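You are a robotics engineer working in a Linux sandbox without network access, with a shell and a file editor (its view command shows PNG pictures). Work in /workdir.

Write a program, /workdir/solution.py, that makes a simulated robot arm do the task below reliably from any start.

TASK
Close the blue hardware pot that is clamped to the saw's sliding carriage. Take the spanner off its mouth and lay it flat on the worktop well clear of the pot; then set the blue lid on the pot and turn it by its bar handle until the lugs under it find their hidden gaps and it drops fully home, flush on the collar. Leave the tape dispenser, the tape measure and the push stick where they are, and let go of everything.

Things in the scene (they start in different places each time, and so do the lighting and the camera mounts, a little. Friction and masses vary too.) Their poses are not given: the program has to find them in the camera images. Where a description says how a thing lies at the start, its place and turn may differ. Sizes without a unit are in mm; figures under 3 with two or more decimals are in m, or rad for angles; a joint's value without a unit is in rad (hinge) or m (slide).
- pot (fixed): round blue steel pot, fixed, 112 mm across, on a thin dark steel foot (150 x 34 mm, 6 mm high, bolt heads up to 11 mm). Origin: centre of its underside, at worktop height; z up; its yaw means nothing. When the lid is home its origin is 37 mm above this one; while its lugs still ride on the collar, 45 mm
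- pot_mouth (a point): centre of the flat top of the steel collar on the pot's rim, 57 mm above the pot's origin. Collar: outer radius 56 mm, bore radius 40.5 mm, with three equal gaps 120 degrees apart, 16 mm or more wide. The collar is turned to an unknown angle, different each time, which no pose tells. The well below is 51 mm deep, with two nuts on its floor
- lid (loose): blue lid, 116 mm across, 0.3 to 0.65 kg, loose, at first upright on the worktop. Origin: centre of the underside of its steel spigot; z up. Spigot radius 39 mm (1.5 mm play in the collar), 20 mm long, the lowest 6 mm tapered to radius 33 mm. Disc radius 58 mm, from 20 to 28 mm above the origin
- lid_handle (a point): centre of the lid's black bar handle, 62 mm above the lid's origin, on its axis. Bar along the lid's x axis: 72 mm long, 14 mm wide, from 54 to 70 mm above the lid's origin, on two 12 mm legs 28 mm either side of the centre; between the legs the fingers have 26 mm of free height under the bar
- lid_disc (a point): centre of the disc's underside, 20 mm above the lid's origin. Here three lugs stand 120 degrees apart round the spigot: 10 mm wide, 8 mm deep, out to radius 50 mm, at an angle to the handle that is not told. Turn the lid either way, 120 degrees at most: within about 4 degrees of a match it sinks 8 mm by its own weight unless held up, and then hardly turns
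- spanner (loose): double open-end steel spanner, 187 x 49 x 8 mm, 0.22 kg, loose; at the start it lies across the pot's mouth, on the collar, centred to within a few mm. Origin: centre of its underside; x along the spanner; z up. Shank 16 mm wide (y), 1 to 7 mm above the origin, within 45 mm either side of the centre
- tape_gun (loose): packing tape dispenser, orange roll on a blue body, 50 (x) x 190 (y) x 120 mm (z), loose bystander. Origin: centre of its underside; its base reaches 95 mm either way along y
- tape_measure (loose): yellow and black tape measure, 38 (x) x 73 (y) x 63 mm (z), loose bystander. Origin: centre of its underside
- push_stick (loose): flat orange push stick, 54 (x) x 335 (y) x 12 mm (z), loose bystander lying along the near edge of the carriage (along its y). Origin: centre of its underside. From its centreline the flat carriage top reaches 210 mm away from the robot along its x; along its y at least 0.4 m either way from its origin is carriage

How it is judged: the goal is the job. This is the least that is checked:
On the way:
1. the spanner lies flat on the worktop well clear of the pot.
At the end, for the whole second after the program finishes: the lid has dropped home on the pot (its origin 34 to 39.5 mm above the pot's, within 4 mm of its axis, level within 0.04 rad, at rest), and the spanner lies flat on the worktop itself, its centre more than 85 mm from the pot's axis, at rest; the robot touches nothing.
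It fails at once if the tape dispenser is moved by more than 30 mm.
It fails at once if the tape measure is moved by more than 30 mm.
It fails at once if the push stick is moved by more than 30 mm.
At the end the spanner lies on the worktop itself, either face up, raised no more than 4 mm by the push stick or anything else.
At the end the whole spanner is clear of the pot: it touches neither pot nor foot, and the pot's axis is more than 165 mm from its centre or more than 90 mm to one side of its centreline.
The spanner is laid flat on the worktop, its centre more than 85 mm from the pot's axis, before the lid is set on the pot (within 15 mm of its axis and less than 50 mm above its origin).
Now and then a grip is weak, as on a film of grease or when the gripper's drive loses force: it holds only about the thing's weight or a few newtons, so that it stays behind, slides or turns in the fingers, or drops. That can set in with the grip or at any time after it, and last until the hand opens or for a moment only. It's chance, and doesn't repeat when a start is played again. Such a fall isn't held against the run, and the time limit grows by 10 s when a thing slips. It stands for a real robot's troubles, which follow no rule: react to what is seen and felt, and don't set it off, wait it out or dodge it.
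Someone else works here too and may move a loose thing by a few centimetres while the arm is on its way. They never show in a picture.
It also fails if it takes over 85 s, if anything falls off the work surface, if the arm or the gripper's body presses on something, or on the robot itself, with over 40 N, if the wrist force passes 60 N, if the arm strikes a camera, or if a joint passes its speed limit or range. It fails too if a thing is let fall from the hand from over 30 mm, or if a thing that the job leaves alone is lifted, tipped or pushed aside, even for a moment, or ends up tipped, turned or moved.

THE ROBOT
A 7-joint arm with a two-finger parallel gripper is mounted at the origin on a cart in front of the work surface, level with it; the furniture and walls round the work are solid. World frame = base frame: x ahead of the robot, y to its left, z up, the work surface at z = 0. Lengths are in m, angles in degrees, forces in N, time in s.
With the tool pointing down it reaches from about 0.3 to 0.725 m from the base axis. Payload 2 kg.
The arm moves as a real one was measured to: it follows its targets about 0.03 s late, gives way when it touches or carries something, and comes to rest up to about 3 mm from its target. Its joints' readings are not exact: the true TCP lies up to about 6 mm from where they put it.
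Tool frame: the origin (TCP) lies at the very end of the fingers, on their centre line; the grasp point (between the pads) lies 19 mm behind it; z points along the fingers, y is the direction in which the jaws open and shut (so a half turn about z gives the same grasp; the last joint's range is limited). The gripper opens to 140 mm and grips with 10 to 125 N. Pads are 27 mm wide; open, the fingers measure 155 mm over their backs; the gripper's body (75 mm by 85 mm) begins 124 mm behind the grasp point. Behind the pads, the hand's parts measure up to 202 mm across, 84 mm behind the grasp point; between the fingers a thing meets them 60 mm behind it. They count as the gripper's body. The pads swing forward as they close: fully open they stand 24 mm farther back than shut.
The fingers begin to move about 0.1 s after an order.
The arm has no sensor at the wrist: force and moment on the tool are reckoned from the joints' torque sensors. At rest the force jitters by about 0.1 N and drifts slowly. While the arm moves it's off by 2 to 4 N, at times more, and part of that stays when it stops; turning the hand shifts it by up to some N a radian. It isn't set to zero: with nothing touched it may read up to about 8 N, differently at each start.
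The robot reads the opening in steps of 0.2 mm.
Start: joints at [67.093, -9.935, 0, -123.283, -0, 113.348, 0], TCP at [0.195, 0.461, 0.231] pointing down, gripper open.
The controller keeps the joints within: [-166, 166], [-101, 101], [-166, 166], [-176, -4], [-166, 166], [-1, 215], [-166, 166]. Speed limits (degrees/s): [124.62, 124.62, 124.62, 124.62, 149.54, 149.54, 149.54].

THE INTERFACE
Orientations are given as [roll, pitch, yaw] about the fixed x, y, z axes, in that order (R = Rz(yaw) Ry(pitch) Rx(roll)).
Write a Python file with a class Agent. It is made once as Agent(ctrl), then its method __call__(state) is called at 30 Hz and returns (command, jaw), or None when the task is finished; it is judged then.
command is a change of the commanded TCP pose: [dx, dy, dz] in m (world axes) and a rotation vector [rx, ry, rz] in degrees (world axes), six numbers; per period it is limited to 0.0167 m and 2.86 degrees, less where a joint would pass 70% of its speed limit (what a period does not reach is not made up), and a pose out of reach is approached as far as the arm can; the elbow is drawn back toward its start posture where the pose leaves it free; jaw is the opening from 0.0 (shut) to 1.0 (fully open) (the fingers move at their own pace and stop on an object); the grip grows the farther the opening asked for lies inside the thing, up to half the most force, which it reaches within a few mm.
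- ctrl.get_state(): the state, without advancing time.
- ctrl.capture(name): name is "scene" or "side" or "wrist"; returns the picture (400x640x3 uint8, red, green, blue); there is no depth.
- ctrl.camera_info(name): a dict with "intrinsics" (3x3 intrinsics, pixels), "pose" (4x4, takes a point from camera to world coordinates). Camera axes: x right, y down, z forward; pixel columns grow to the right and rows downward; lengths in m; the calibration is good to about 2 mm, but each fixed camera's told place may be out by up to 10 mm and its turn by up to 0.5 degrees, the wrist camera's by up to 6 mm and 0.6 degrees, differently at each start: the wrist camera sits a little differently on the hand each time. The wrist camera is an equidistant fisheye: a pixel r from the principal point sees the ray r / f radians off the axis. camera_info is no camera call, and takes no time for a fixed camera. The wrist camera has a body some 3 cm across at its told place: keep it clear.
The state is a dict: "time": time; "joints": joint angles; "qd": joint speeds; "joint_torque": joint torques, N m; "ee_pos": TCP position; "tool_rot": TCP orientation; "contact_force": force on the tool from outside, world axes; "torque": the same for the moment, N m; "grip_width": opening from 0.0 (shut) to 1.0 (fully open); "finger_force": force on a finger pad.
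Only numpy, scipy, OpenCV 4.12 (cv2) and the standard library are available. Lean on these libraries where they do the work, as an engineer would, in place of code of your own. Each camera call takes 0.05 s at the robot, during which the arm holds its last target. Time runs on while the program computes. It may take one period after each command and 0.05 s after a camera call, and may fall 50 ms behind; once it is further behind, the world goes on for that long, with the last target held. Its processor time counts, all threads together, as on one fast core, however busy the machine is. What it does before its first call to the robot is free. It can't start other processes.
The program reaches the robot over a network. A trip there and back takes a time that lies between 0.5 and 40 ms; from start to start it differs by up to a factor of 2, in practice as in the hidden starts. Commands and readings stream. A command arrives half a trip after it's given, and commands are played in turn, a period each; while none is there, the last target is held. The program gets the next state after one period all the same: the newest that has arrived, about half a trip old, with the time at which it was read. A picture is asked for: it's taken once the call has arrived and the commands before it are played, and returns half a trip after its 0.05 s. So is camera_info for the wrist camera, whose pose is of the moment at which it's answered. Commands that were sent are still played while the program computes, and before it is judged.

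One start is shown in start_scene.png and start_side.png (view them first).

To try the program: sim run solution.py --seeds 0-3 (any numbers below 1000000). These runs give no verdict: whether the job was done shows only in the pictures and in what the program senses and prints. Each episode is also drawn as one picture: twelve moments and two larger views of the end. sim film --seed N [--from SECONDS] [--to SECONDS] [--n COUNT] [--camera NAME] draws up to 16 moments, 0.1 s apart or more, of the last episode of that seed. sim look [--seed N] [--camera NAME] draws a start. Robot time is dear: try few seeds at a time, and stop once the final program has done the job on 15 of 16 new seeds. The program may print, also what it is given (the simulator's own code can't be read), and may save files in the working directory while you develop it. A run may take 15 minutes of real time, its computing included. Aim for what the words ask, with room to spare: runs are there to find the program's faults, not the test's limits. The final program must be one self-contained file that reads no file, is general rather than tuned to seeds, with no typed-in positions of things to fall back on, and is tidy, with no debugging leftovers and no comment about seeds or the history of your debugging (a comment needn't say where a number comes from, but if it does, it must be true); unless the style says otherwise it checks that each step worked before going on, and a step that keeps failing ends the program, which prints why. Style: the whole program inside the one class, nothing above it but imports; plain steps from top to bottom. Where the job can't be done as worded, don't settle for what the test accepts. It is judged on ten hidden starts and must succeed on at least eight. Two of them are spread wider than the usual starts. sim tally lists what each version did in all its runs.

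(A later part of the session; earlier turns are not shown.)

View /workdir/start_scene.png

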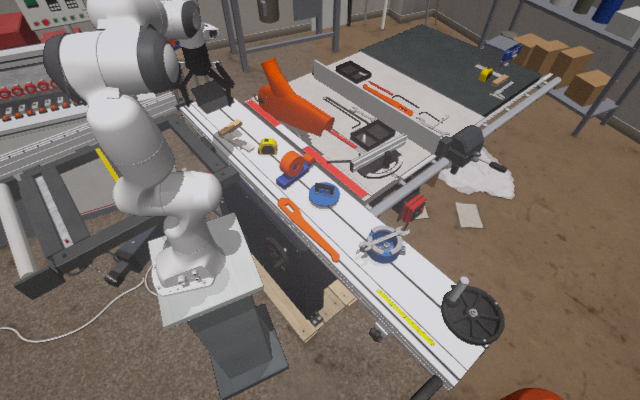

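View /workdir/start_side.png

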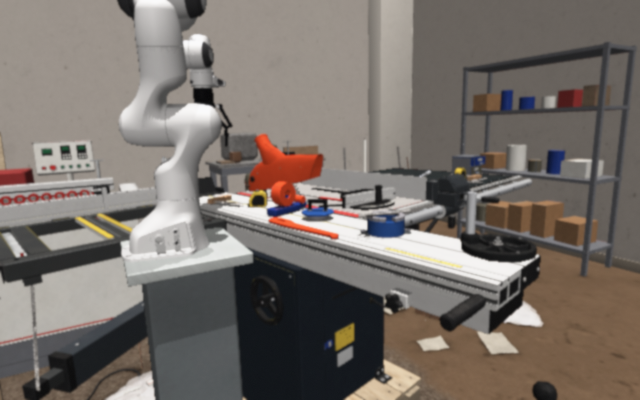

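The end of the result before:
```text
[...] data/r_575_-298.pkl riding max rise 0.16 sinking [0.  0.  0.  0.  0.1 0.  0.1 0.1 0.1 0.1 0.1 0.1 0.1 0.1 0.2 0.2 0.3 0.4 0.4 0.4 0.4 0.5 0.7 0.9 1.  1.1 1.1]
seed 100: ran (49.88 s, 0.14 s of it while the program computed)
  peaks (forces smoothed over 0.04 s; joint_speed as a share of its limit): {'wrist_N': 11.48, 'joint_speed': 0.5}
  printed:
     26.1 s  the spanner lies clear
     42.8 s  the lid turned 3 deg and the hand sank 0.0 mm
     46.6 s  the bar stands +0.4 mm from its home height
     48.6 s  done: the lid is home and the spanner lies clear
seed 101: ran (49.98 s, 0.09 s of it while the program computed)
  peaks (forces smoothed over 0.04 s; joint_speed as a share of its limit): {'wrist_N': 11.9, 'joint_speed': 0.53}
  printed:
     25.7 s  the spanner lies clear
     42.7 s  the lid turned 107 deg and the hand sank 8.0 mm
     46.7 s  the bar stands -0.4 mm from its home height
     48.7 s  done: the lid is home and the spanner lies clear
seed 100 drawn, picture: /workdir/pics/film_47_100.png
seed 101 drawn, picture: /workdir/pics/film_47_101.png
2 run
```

```bash
cd /workdir; md5sum solution.py; sim run solution.py --seeds 200-207
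```

```text
1ad91239716b6c7467a86e4ed3b700b9  solution.py
seed 200: ran (50.31 s, 0.08 s of it while the program computed)
  peaks (forces smoothed over 0.04 s; joint_speed as a share of its limit): {'wrist_N': 18.36, 'joint_speed': 0.54}
  printed:
     26.9 s  the spanner lies clear
     43.2 s  the lid turned 10 deg and the hand sank 6.6 mm
     47.0 s  the bar stands -0.3 mm from its home height
     49.0 s  done: the lid is home and the spanner lies clear
seed 201: ran (47.2 s, 0.17 s of it while the program computed)
  peaks (forces smoothed over 0.04 s; joint_speed as a share of its limit): {'wrist_N': 12.06, 'joint_speed': 0.5}
  printed:
     25.2 s  the spanner lies clear
     40.1 s  the lid turned 54 deg and the hand sank 8.0 mm
     43.9 s  the bar stands +0.3 mm from its home height
     45.9 s  done: the lid is home and the spanner lies clear
seed 202: ran (46.95 s, 0.19 s of it while the program computed)
  peaks (forces smoothed over 0.04 s; joint_speed as a share of its limit): {'wrist_N': 16.61, 'joint_speed': 0.54}
  printed:
     25.8 s  the spanner lies clear
     39.8 s  the lid turned 23 deg and the hand sank 8.0 mm
     43.7 s  the bar stands -0.2 mm from its home height
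     45.6 s  done: the lid is home and the spanner lies clear
seed 203: ran (48.91 s, 0.1 s of it while the program computed)
  peaks (forces smoothed over 0.04 s; joint_speed as a share of its limit): {'wrist_N': 14.35, 'joint_speed': 0.52}; upsets: ['lid was moved 23 mm at 18.2 s']
  printed:
     26.2 s  the spanner lies clear
     41.8 s  the lid turned 54 deg and the hand sank 8.0 mm
     45.6 s  the bar stands -0.2 mm from its home height
     47.6 s  done: the lid is home and the spanner lies clear
seed 204: ran (47.07 s, 0.05 s of it while the program computed)
  peaks (forces smoothed over 0.04 s; joint_speed as a share of its limit): {'wrist_N': 14.1, 'joint_speed': 0.55}
  printed:
     26.1 s  the spanner lies clear
     39.9 s  the lid turned 28 deg and the hand sank 8.0 mm
     43.8 s  the bar stands -0.2 mm from its home height
     45.7 s  done: the lid is home and the spanner lies clear
seed 205: ran (52.64 s, 0.08 s of it while the program computed)
  peaks (forces smoothed over 0.04 s; joint_speed as a share of its limit): {'wrist_N': 13.09, 'joint_speed': 0.5}; upsets: ['lid was moved 21 mm at 19.4 s']
  printed:
     28.4 s  the spanner lies clear
     45.4 s  the lid turned 32 deg and the hand sank 8.0 mm
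     49.3 s  the bar stands -0.0 mm from its home height
     51.3 s  done: the lid is home and the spanner lies clear
seed 206: ran (54.96 s, 0.07 s of it while the program computed)
  peaks (forces smoothed over 0.04 s; joint_speed as a share of its limit): {'wrist_N': 12.19, 'joint_speed': 0.53}; upsets: ['lid was moved 22 mm at 28.9 s']
  printed:
     26.5 s  the spanner lies clear
     30.4 s  the lid has been moved
     47.8 s  the lid turned 115 deg and the hand sank 7.9 mm
     51.7 s  the bar stands +0.1 mm from its home height
     53.6 s  done: the lid is home and the spanner lies clear
seed 207: ran (48.23 s, 0.14 s of it while the program computed)
  peaks (forces smoothed over 0.04 s; joint_speed as a share of its limit): {'wrist_N': 13.39, 'joint_speed': 0.52}; upsets: ['lid was moved 16 mm at 6.4 s']
  printed:
     25.5 s  the spanner lies clear
     41.1 s  the lid turned 2 deg and the hand sank -0.0 mm
     44.9 s  the bar stands +0.1 mm from its home height
     46.9 s  done: the lid is home and the spanner lies clear
seed 200 drawn, picture: /workdir/pics/film_55_200.png
seed 201 drawn, picture: /workdir/pics/film_55_201.png
seed 202 drawn, picture: /workdir/pics/film_55_202.png
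seed 203 drawn, picture: /workdir/pics/film_55_203.png
seed 204 drawn, picture: /workdir/pics/film_55_204.png
seed 205 drawn, picture: /workdir/pics/film_55_205.png
seed 206 drawn, picture: /workdir/pics/film_55_206.png
seed 207 drawn, picture: /workdir/pics/film_55_207.png
8 run
```

```bash
cd /workdir; sim run solution.py --seeds 208-215
```

```text
seed 208: ran (46.53 s, 0.08 s of it while the program computed)
  peaks (forces smoothed over 0.04 s; joint_speed as a share of its limit): {'wrist_N': 13.62, 'joint_speed': 0.5}
  printed:
     24.8 s  the spanner lies clear
     39.4 s  the lid turned 37 deg and the hand sank 8.0 mm
     43.2 s  the bar stands +0.2 mm from its home height
     45.2 s  done: the lid is home and the spanner lies clear
seed 209: ran (48.14 s, 0.17 s of it while the program computed)
  peaks (forces smoothed over 0.04 s; joint_speed as a share of its limit): {'wrist_N': 11.91, 'joint_speed': 0.49}
  printed:
     24.8 s  the spanner lies clear
     41.0 s  the lid turned 68 deg and the hand sank 8.2 mm
     44.9 s  the bar stands +0.4 mm from its home height
     46.8 s  done: the lid is home and the spanner lies clear
seed 210: ran (48.52 s, 0.12 s of it while the program computed)
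  peaks (forces smoothed over 0.04 s; joint_speed as a share of its limit): {'wrist_N': 16.69, 'joint_speed': 0.49}; upsets: ['lid was moved 23 mm at 8.1 s']
  printed:
     24.7 s  the spanner lies clear
     41.4 s  the lid turned 79 deg and the hand sank 8.0 mm
     45.2 s  the bar stands +0.2 mm from its home height
     47.2 s  done: the lid is home and the spanner lies clear
seed 211: ran (53.96 s, 0.12 s of it while the program computed)
  peaks (forces smoothed over 0.04 s; joint_speed as a share of its limit): {'wrist_N': 15.26, 'joint_speed': 0.53}; upsets: ['lid was moved 22 mm at 19.2 s']
  printed:
     28.0 s  the spanner lies clear
     46.8 s  the lid turned 74 deg and the hand sank 8.0 mm
     50.7 s  the bar stands -0.2 mm from its home height
     52.6 s  done: the lid is home and the spanner lies clear
seed 212: ran (47.91 s, 0.06 s of it while the program computed)
  peaks (forces smoothed over 0.04 s; joint_speed as a share of its limit): {'wrist_N': 12.67, 'joint_speed': 0.49}
  printed:
     25.2 s  the spanner lies clear
     40.7 s  the lid turned 79 deg and the hand sank 8.0 mm
     44.6 s  the bar stands -0.3 mm from its home height
     46.6 s  done: the lid is home and the spanner lies clear
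seed 213: ran (51.68 s, 0.09 s of it while the program computed)
  peaks (forces smoothed over 0.04 s; joint_speed as a share of its limit): {'wrist_N': 13.36, 'joint_speed': 0.53}
  printed:
     26.3 s  the spanner lies clear
     44.6 s  the lid turned 49 deg and the hand sank 8.0 mm
     48.4 s  the bar stands -0.1 mm from its home height
     50.4 s  done: the lid is home and the spanner lies clear
seed 214: ran (50.46 s, 0.13 s of it while the program computed)
  peaks (forces smoothed over 0.04 s; joint_speed as a share of its limit): {'wrist_N': 18.84, 'joint_speed': 0.5}; upsets: ['lid was moved 24 mm at 7.8 s']
  printed:
     21.4 s  the spanner sits tilted in the fingers: pressing it flat
     26.2 s  the spanner lies clear
     43.3 s  the lid turned 53 deg and the hand sank 8.0 mm
     47.2 s  the bar stands +0.2 mm from its home height
     49.1 s  done: the lid is home and the spanner lies clear
seed 215: ran (61.27 s, 0.23 s of it while the program computed)
  peaks (forces smoothed over 0.04 s; joint_speed as a share of its limit): {'wrist_N': 14.05, 'joint_speed': 0.54}; upsets: ['lid was moved 25 mm at 28.2 s']
  printed:
     17.4 s  the load has slipped out
     19.6 s  the spanner is not seen lying clear
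     37.1 s  the spanner lies clear
     54.1 s  the lid turned 29 deg and the hand sank 8.0 mm
     58.0 s  the bar stands -0.2 mm from its home height
     59.9 s  done: the lid is home and the spanner lies clear
seed 208 drawn, picture: /workdir/pics/film_63_208.png
seed 209 drawn, picture: /workdir/pics/film_63_209.png
seed 210 drawn, picture: /workdir/pics/film_63_210.png
seed 211 drawn, picture: /workdir/pics/film_63_211.png
seed 212 drawn, picture: /workdir/pics/film_63_212.png
seed 213 drawn, picture: /workdir/pics/film_63_213.png
seed 214 drawn, picture: /workdir/pics/film_63_214.png
seed 215 drawn, picture: /workdir/pics/film_63_215.png
8 run
```

```bash
cd /workdir; python3 -c "
import cv2,numpy as np
F=[cv2.imread(f'pics/film_{55 if s<208 else 63}_{s}.png') for s in range(200,216)]
def tile(f,s):
    a=cv2.resize(f[50:210,80:270],None,fx=1.75,fy=1.75);b=cv2.resize(f[500:660,980:1170],None,fx=1.75,fy=1.75)
    c=cv2.resize(f[850:990,790:1090],None,fx=2,fy=2)
    t=np.hstack([a,b,c]);t=cv2.resize(t,None,fx=.78,fy=.78);cv2.putText(t,str(s),(3,18),0,.6,(0,255,255),2);return t
T=[tile(f,200+i) for i,f in enumerate(F)]
cv2.imwrite('m.png',np.vstack([np.hstack(T[i:i+2]) for i in range(0,16,2)]))
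cv2.imwrite('m2.png',np.vstack([np.hstack([cv2.resize(f[675:1125,:600],None,fx=.8,fy=.8) for f in F[i:i+4]]) for i in range(0,16,4)]))
"; sim film --seed 215 --from 15.6 --to 17.4 --n 8 --camera wrist; sim tally | tail -30
```

View /workdir/m.png

View /workdir/m2.png

```text
picture: /workdir/pics/part_5_215.png
versions 1-4: 16 runs
version 5, dev/w.py: 2 runs, on seeds 0-1; peak wrist force 17 N, highest fall 0 mm, largest shift of a thing to be left alone 0 mm
version 6, dev/w.py: 1 runs, on seeds 1; peak wrist force 18 N, highest fall 0 mm, largest shift of a thing to be left alone 0 mm
version 7, dev/w.py: 6 runs, on seeds 2-7; peak wrist force 16 N, highest fall 0 mm, largest shift of a thing to be left alone 0 mm
version 8, dev/w.py: 1 runs, on seeds 8; peak wrist force 9 N, highest fall 103 mm, largest shift of a thing to be left alone 0 mm
version 9, dev/w.py: 1 runs, on seeds 9; peak wrist force 17 N, highest fall 26 mm, largest shift of a thing to be left alone 0 mm
version 10, dev/w.py: 1 runs, on seeds 9; peak wrist force 12 N, highest fall 28 mm, largest shift of a thing to be left alone 0 mm
version 11, dev/w.py: 1 runs, on seeds 10; peak wrist force 29 N, highest fall 0 mm, largest shift of a thing to be left alone 0 mm
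version 12, dev/w.py: 4 runs, on seeds 10-13; peak wrist force 14 N, highest fall 2 mm, largest shift of a thing to be left alone 0 mm
version 13, solution.py: 8 runs, on seeds 100-107; peak wrist force 16 N, highest fall 2 mm, largest shift of a thing to be left alone 0 mm
version 14, dev/w.py: 2 runs, on seeds 101,104; peak wrist force 2 N, highest fall 0 mm, largest shift of a thing to be left alone 0 mm
version 15, dev/w.py: 2 runs, on seeds 101,104; peak wrist force 12 N, highest fall 1 mm, largest shift of a thing to be left alone 0 mm
version 16, solution.py as it stands: 18 runs, on seeds 100-101,200-215; peak wrist force 19 N, highest fall 2 mm, largest shift of a thing to be left alone 0 mm
```

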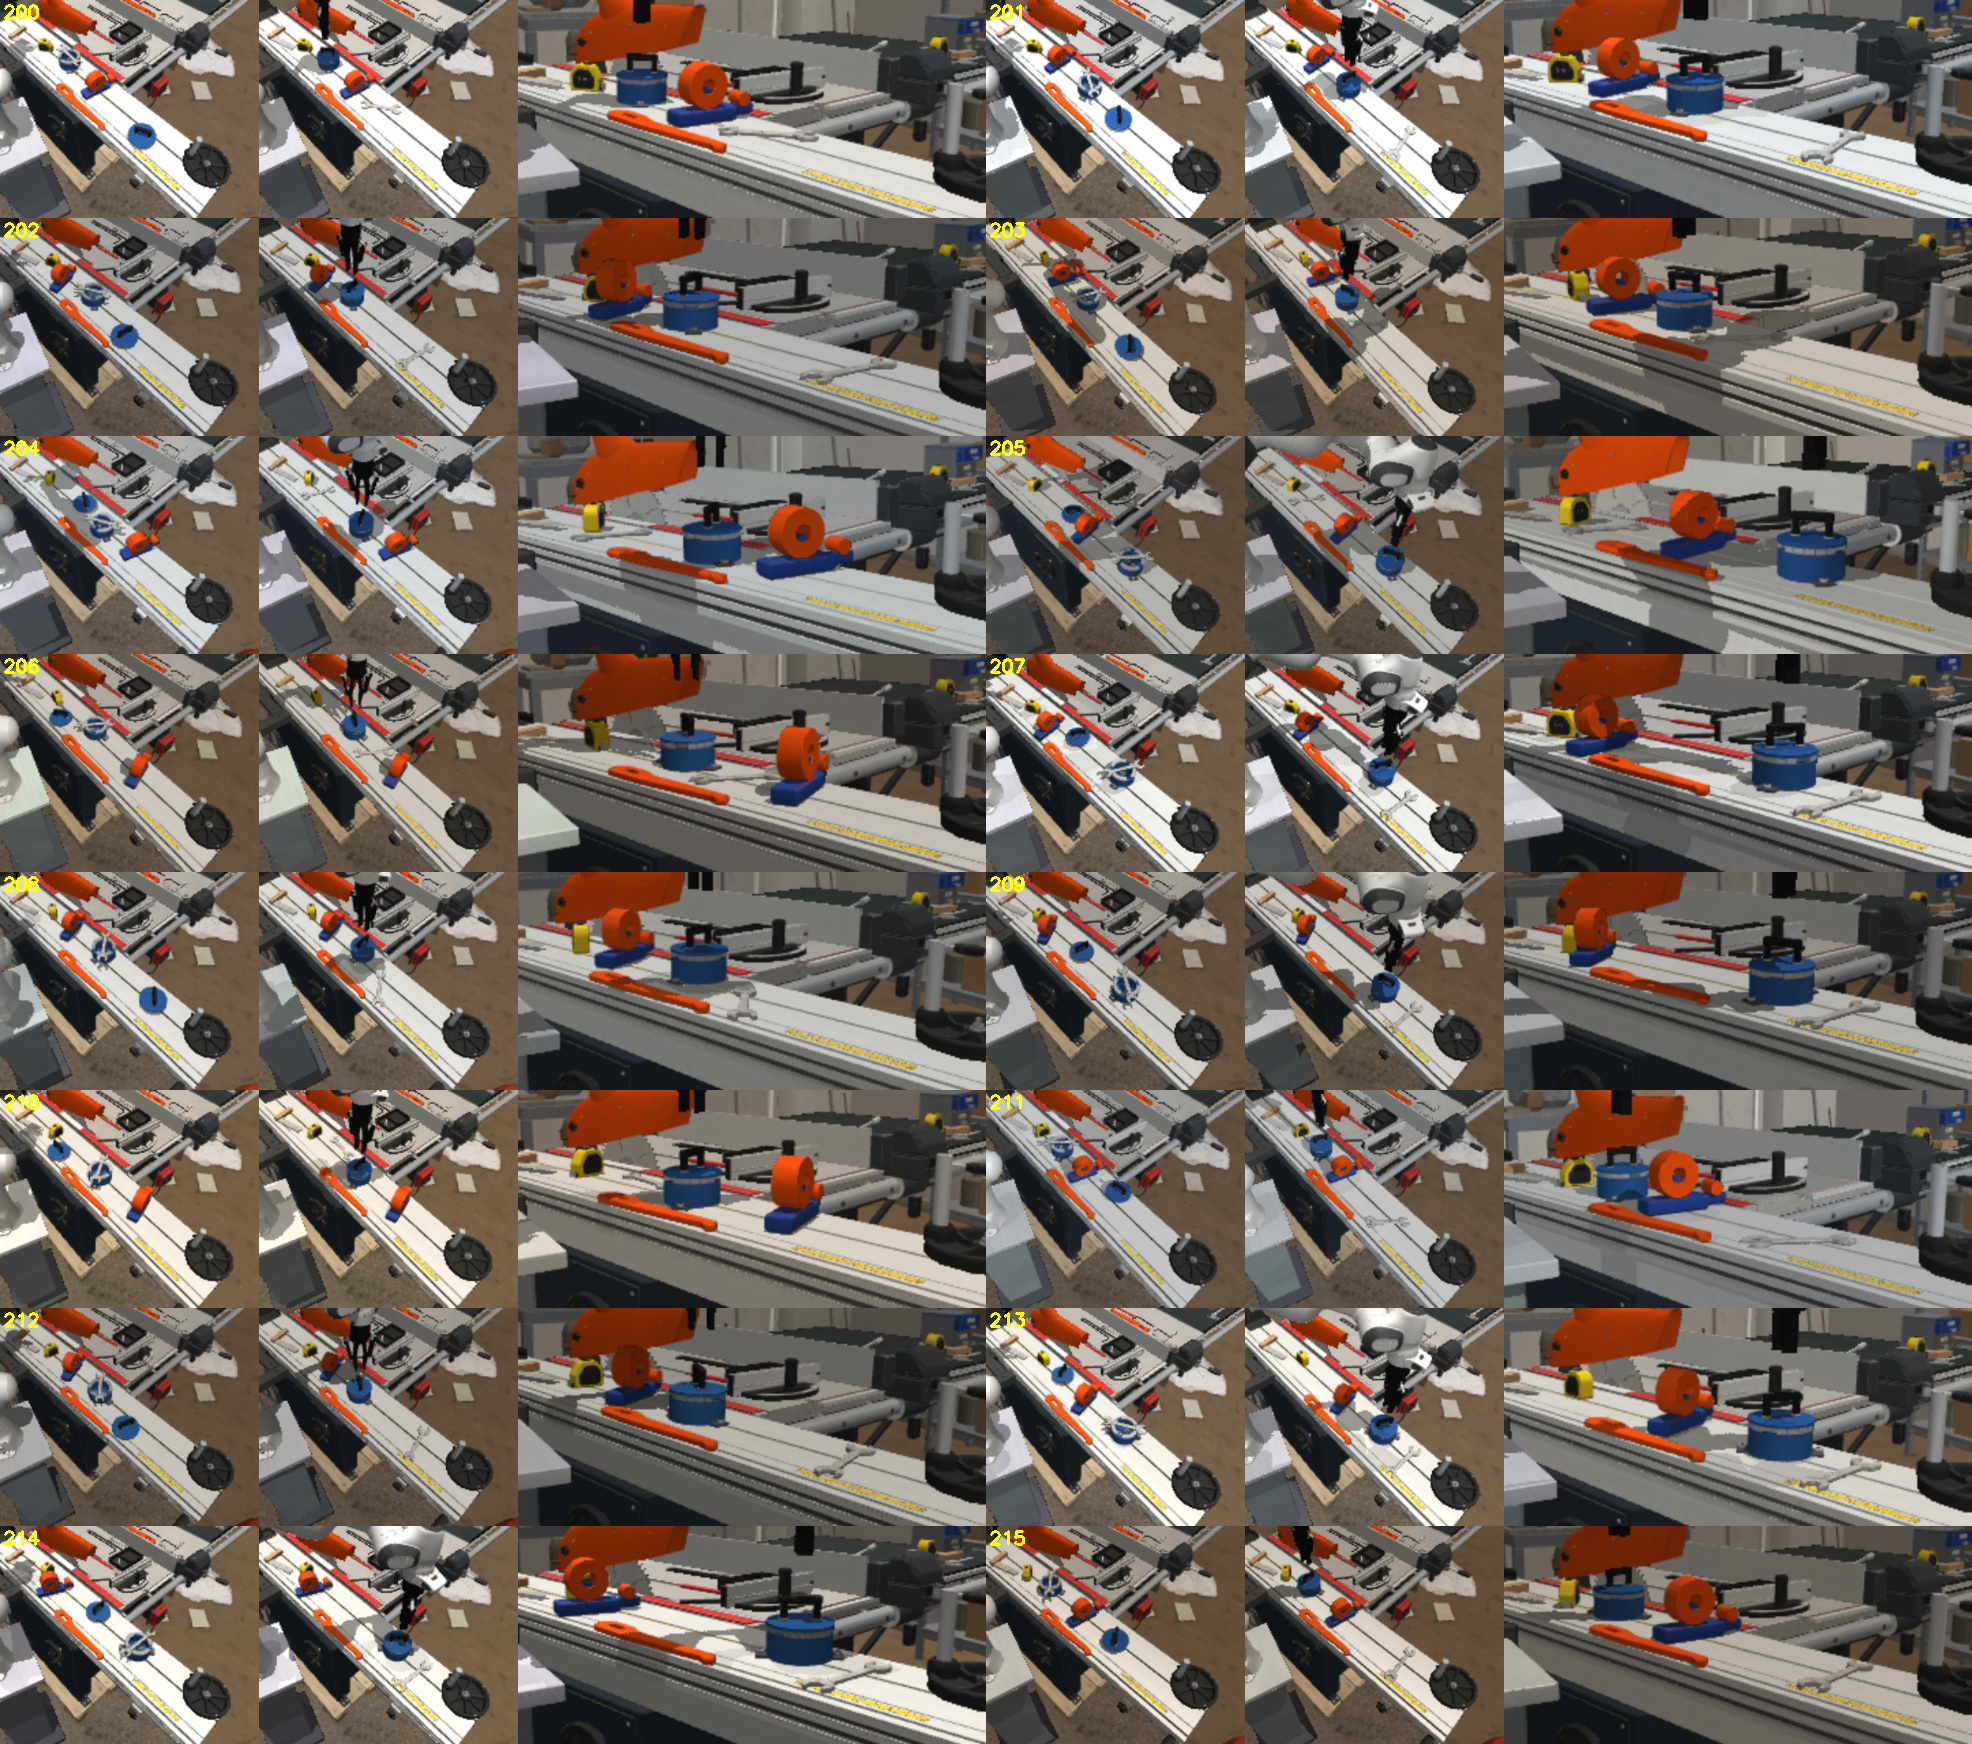

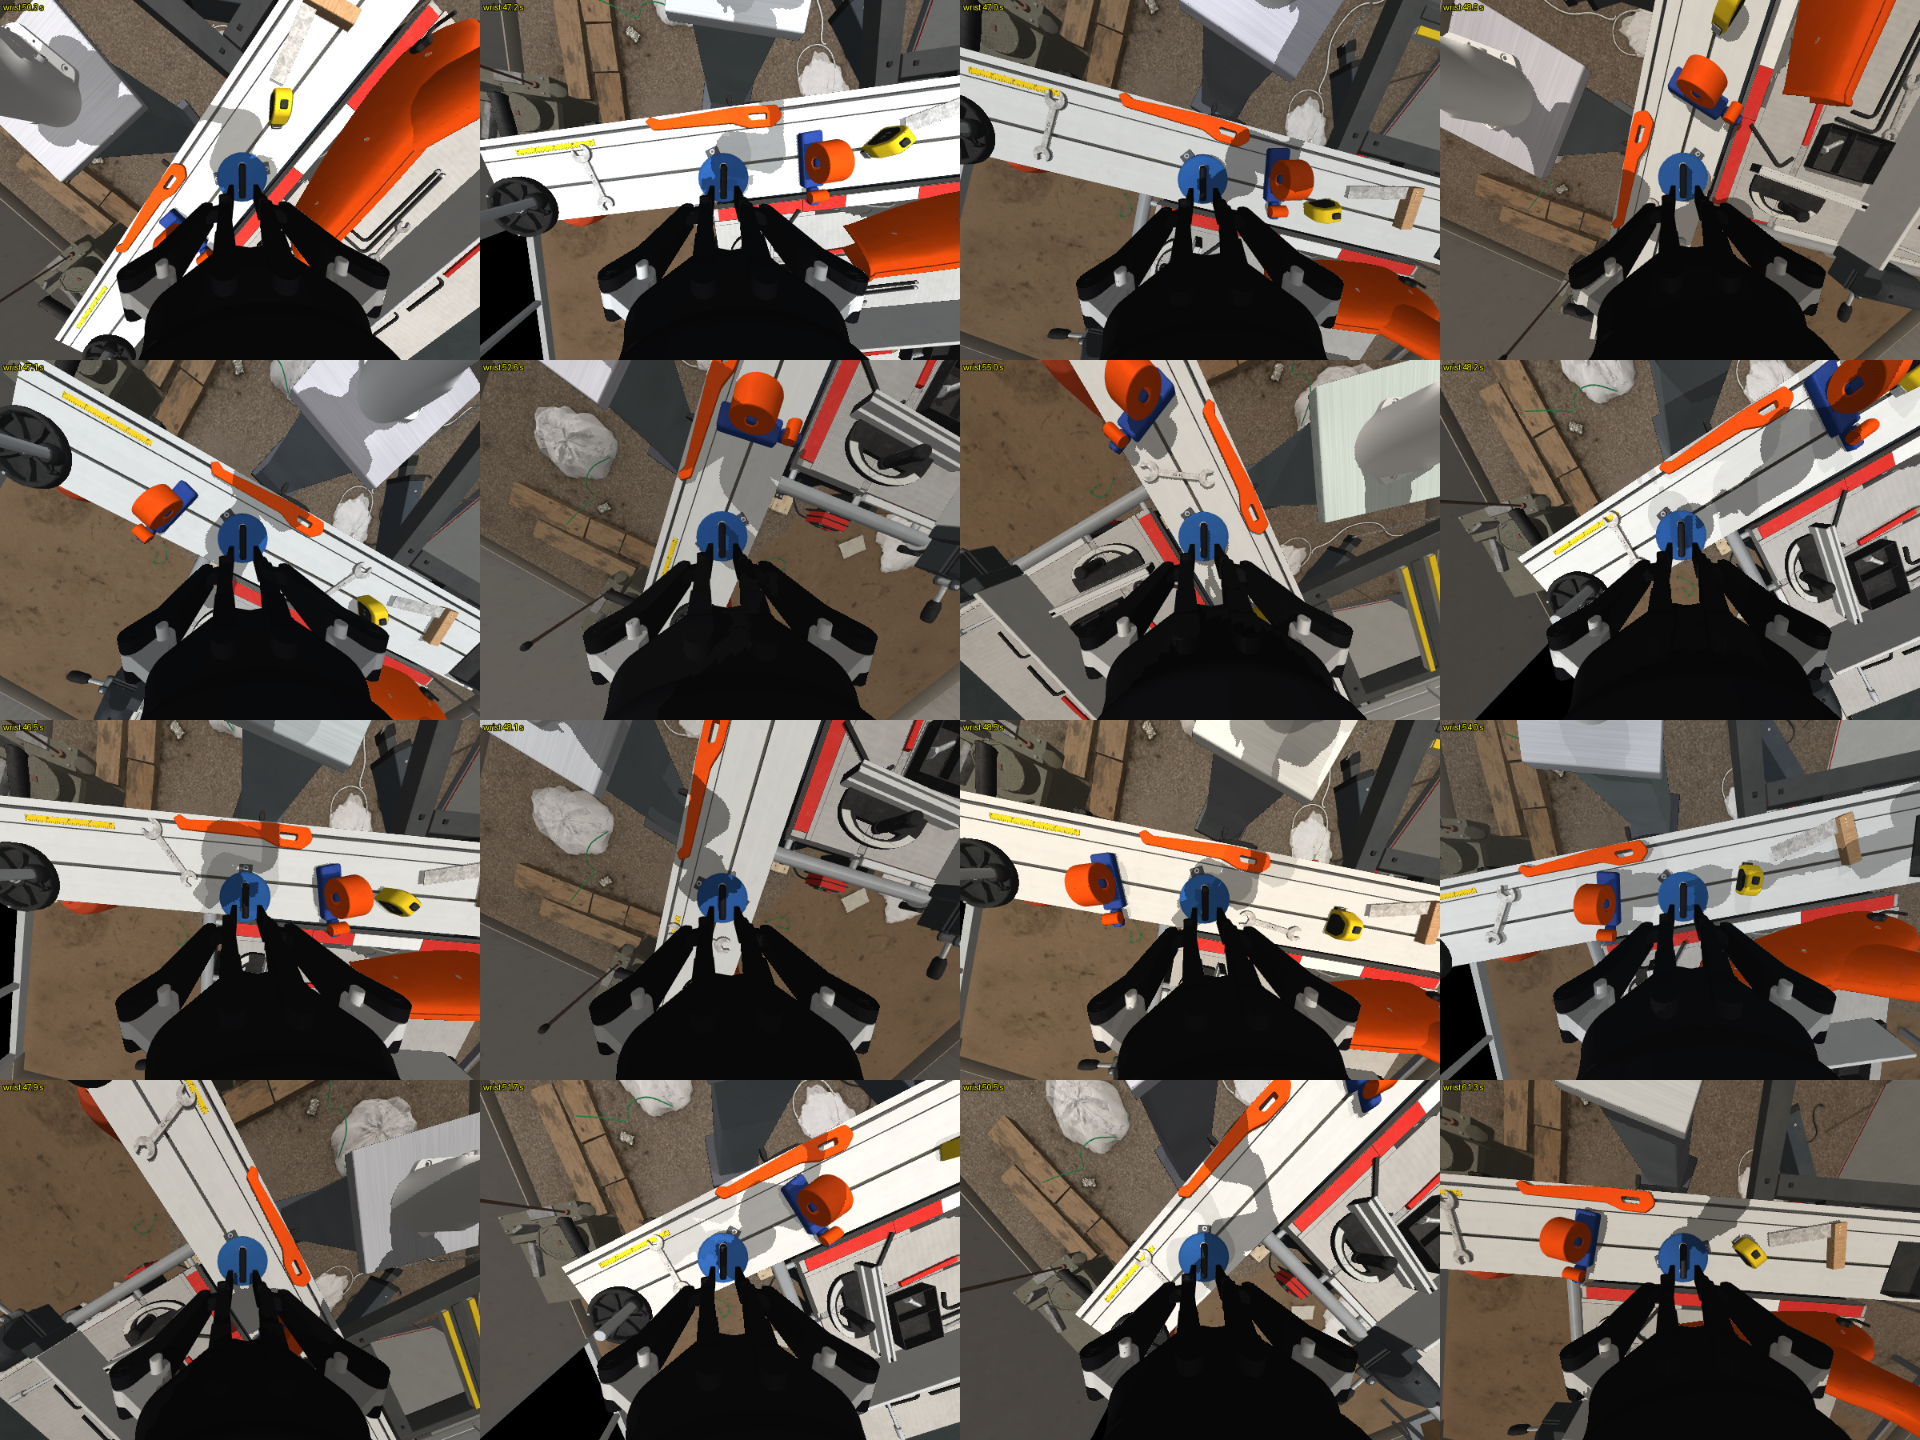

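View /workdir/pics/part_5_215.png

```bash
cd /workdir; rm -f m.png m2.png; rm -rf __pycache__; md5sum solution.py; grep -n -i -E "seed|pickle|open\(|debug" solution.py; sed -n 1,8p solution.py; wc -l solution.py
```

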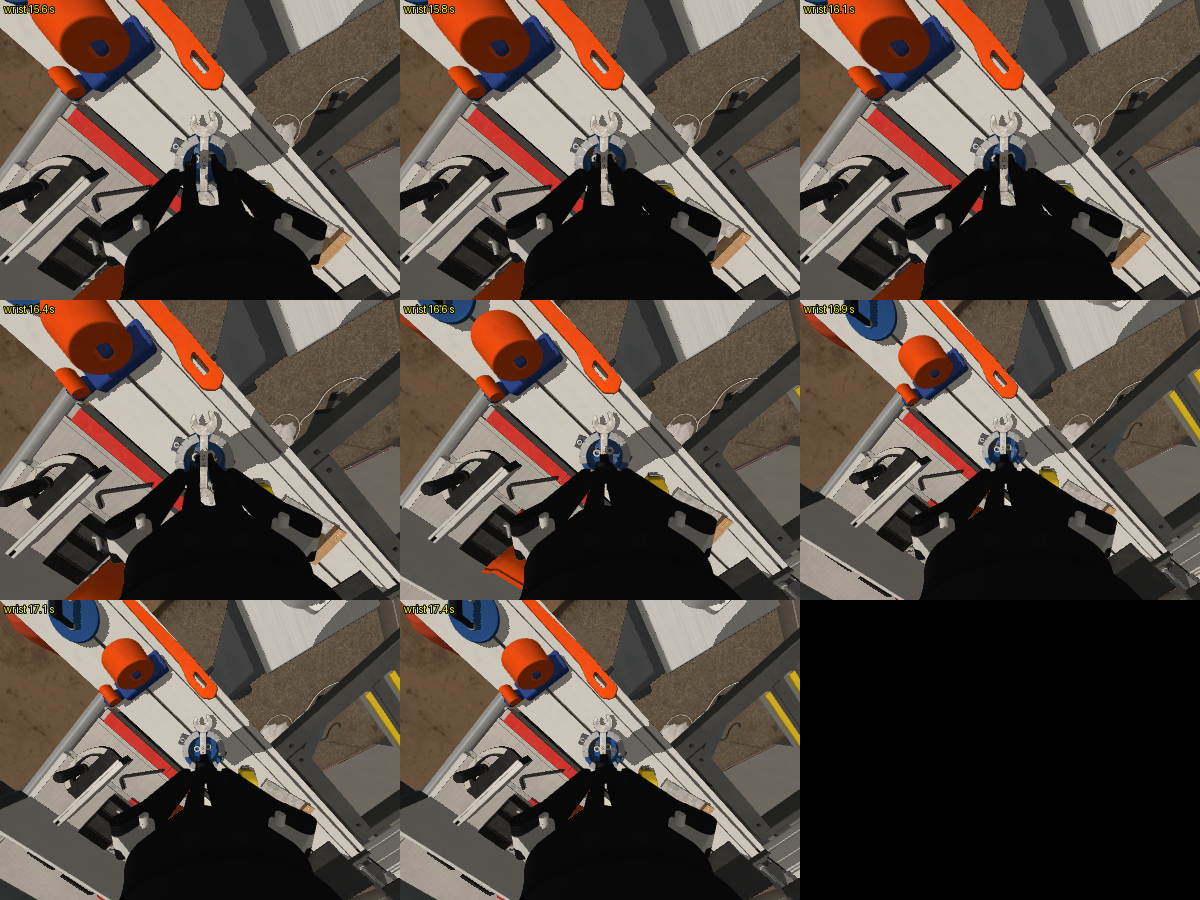

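```text
1ad91239716b6c7467a86e4ed3b700b9  solution.py
import cv2
import numpy as np
from scipy.ndimage import map_coordinates
from scipy.optimize import least_squares
from scipy.spatial import KDTree


class Agent:
664 solution.py
```

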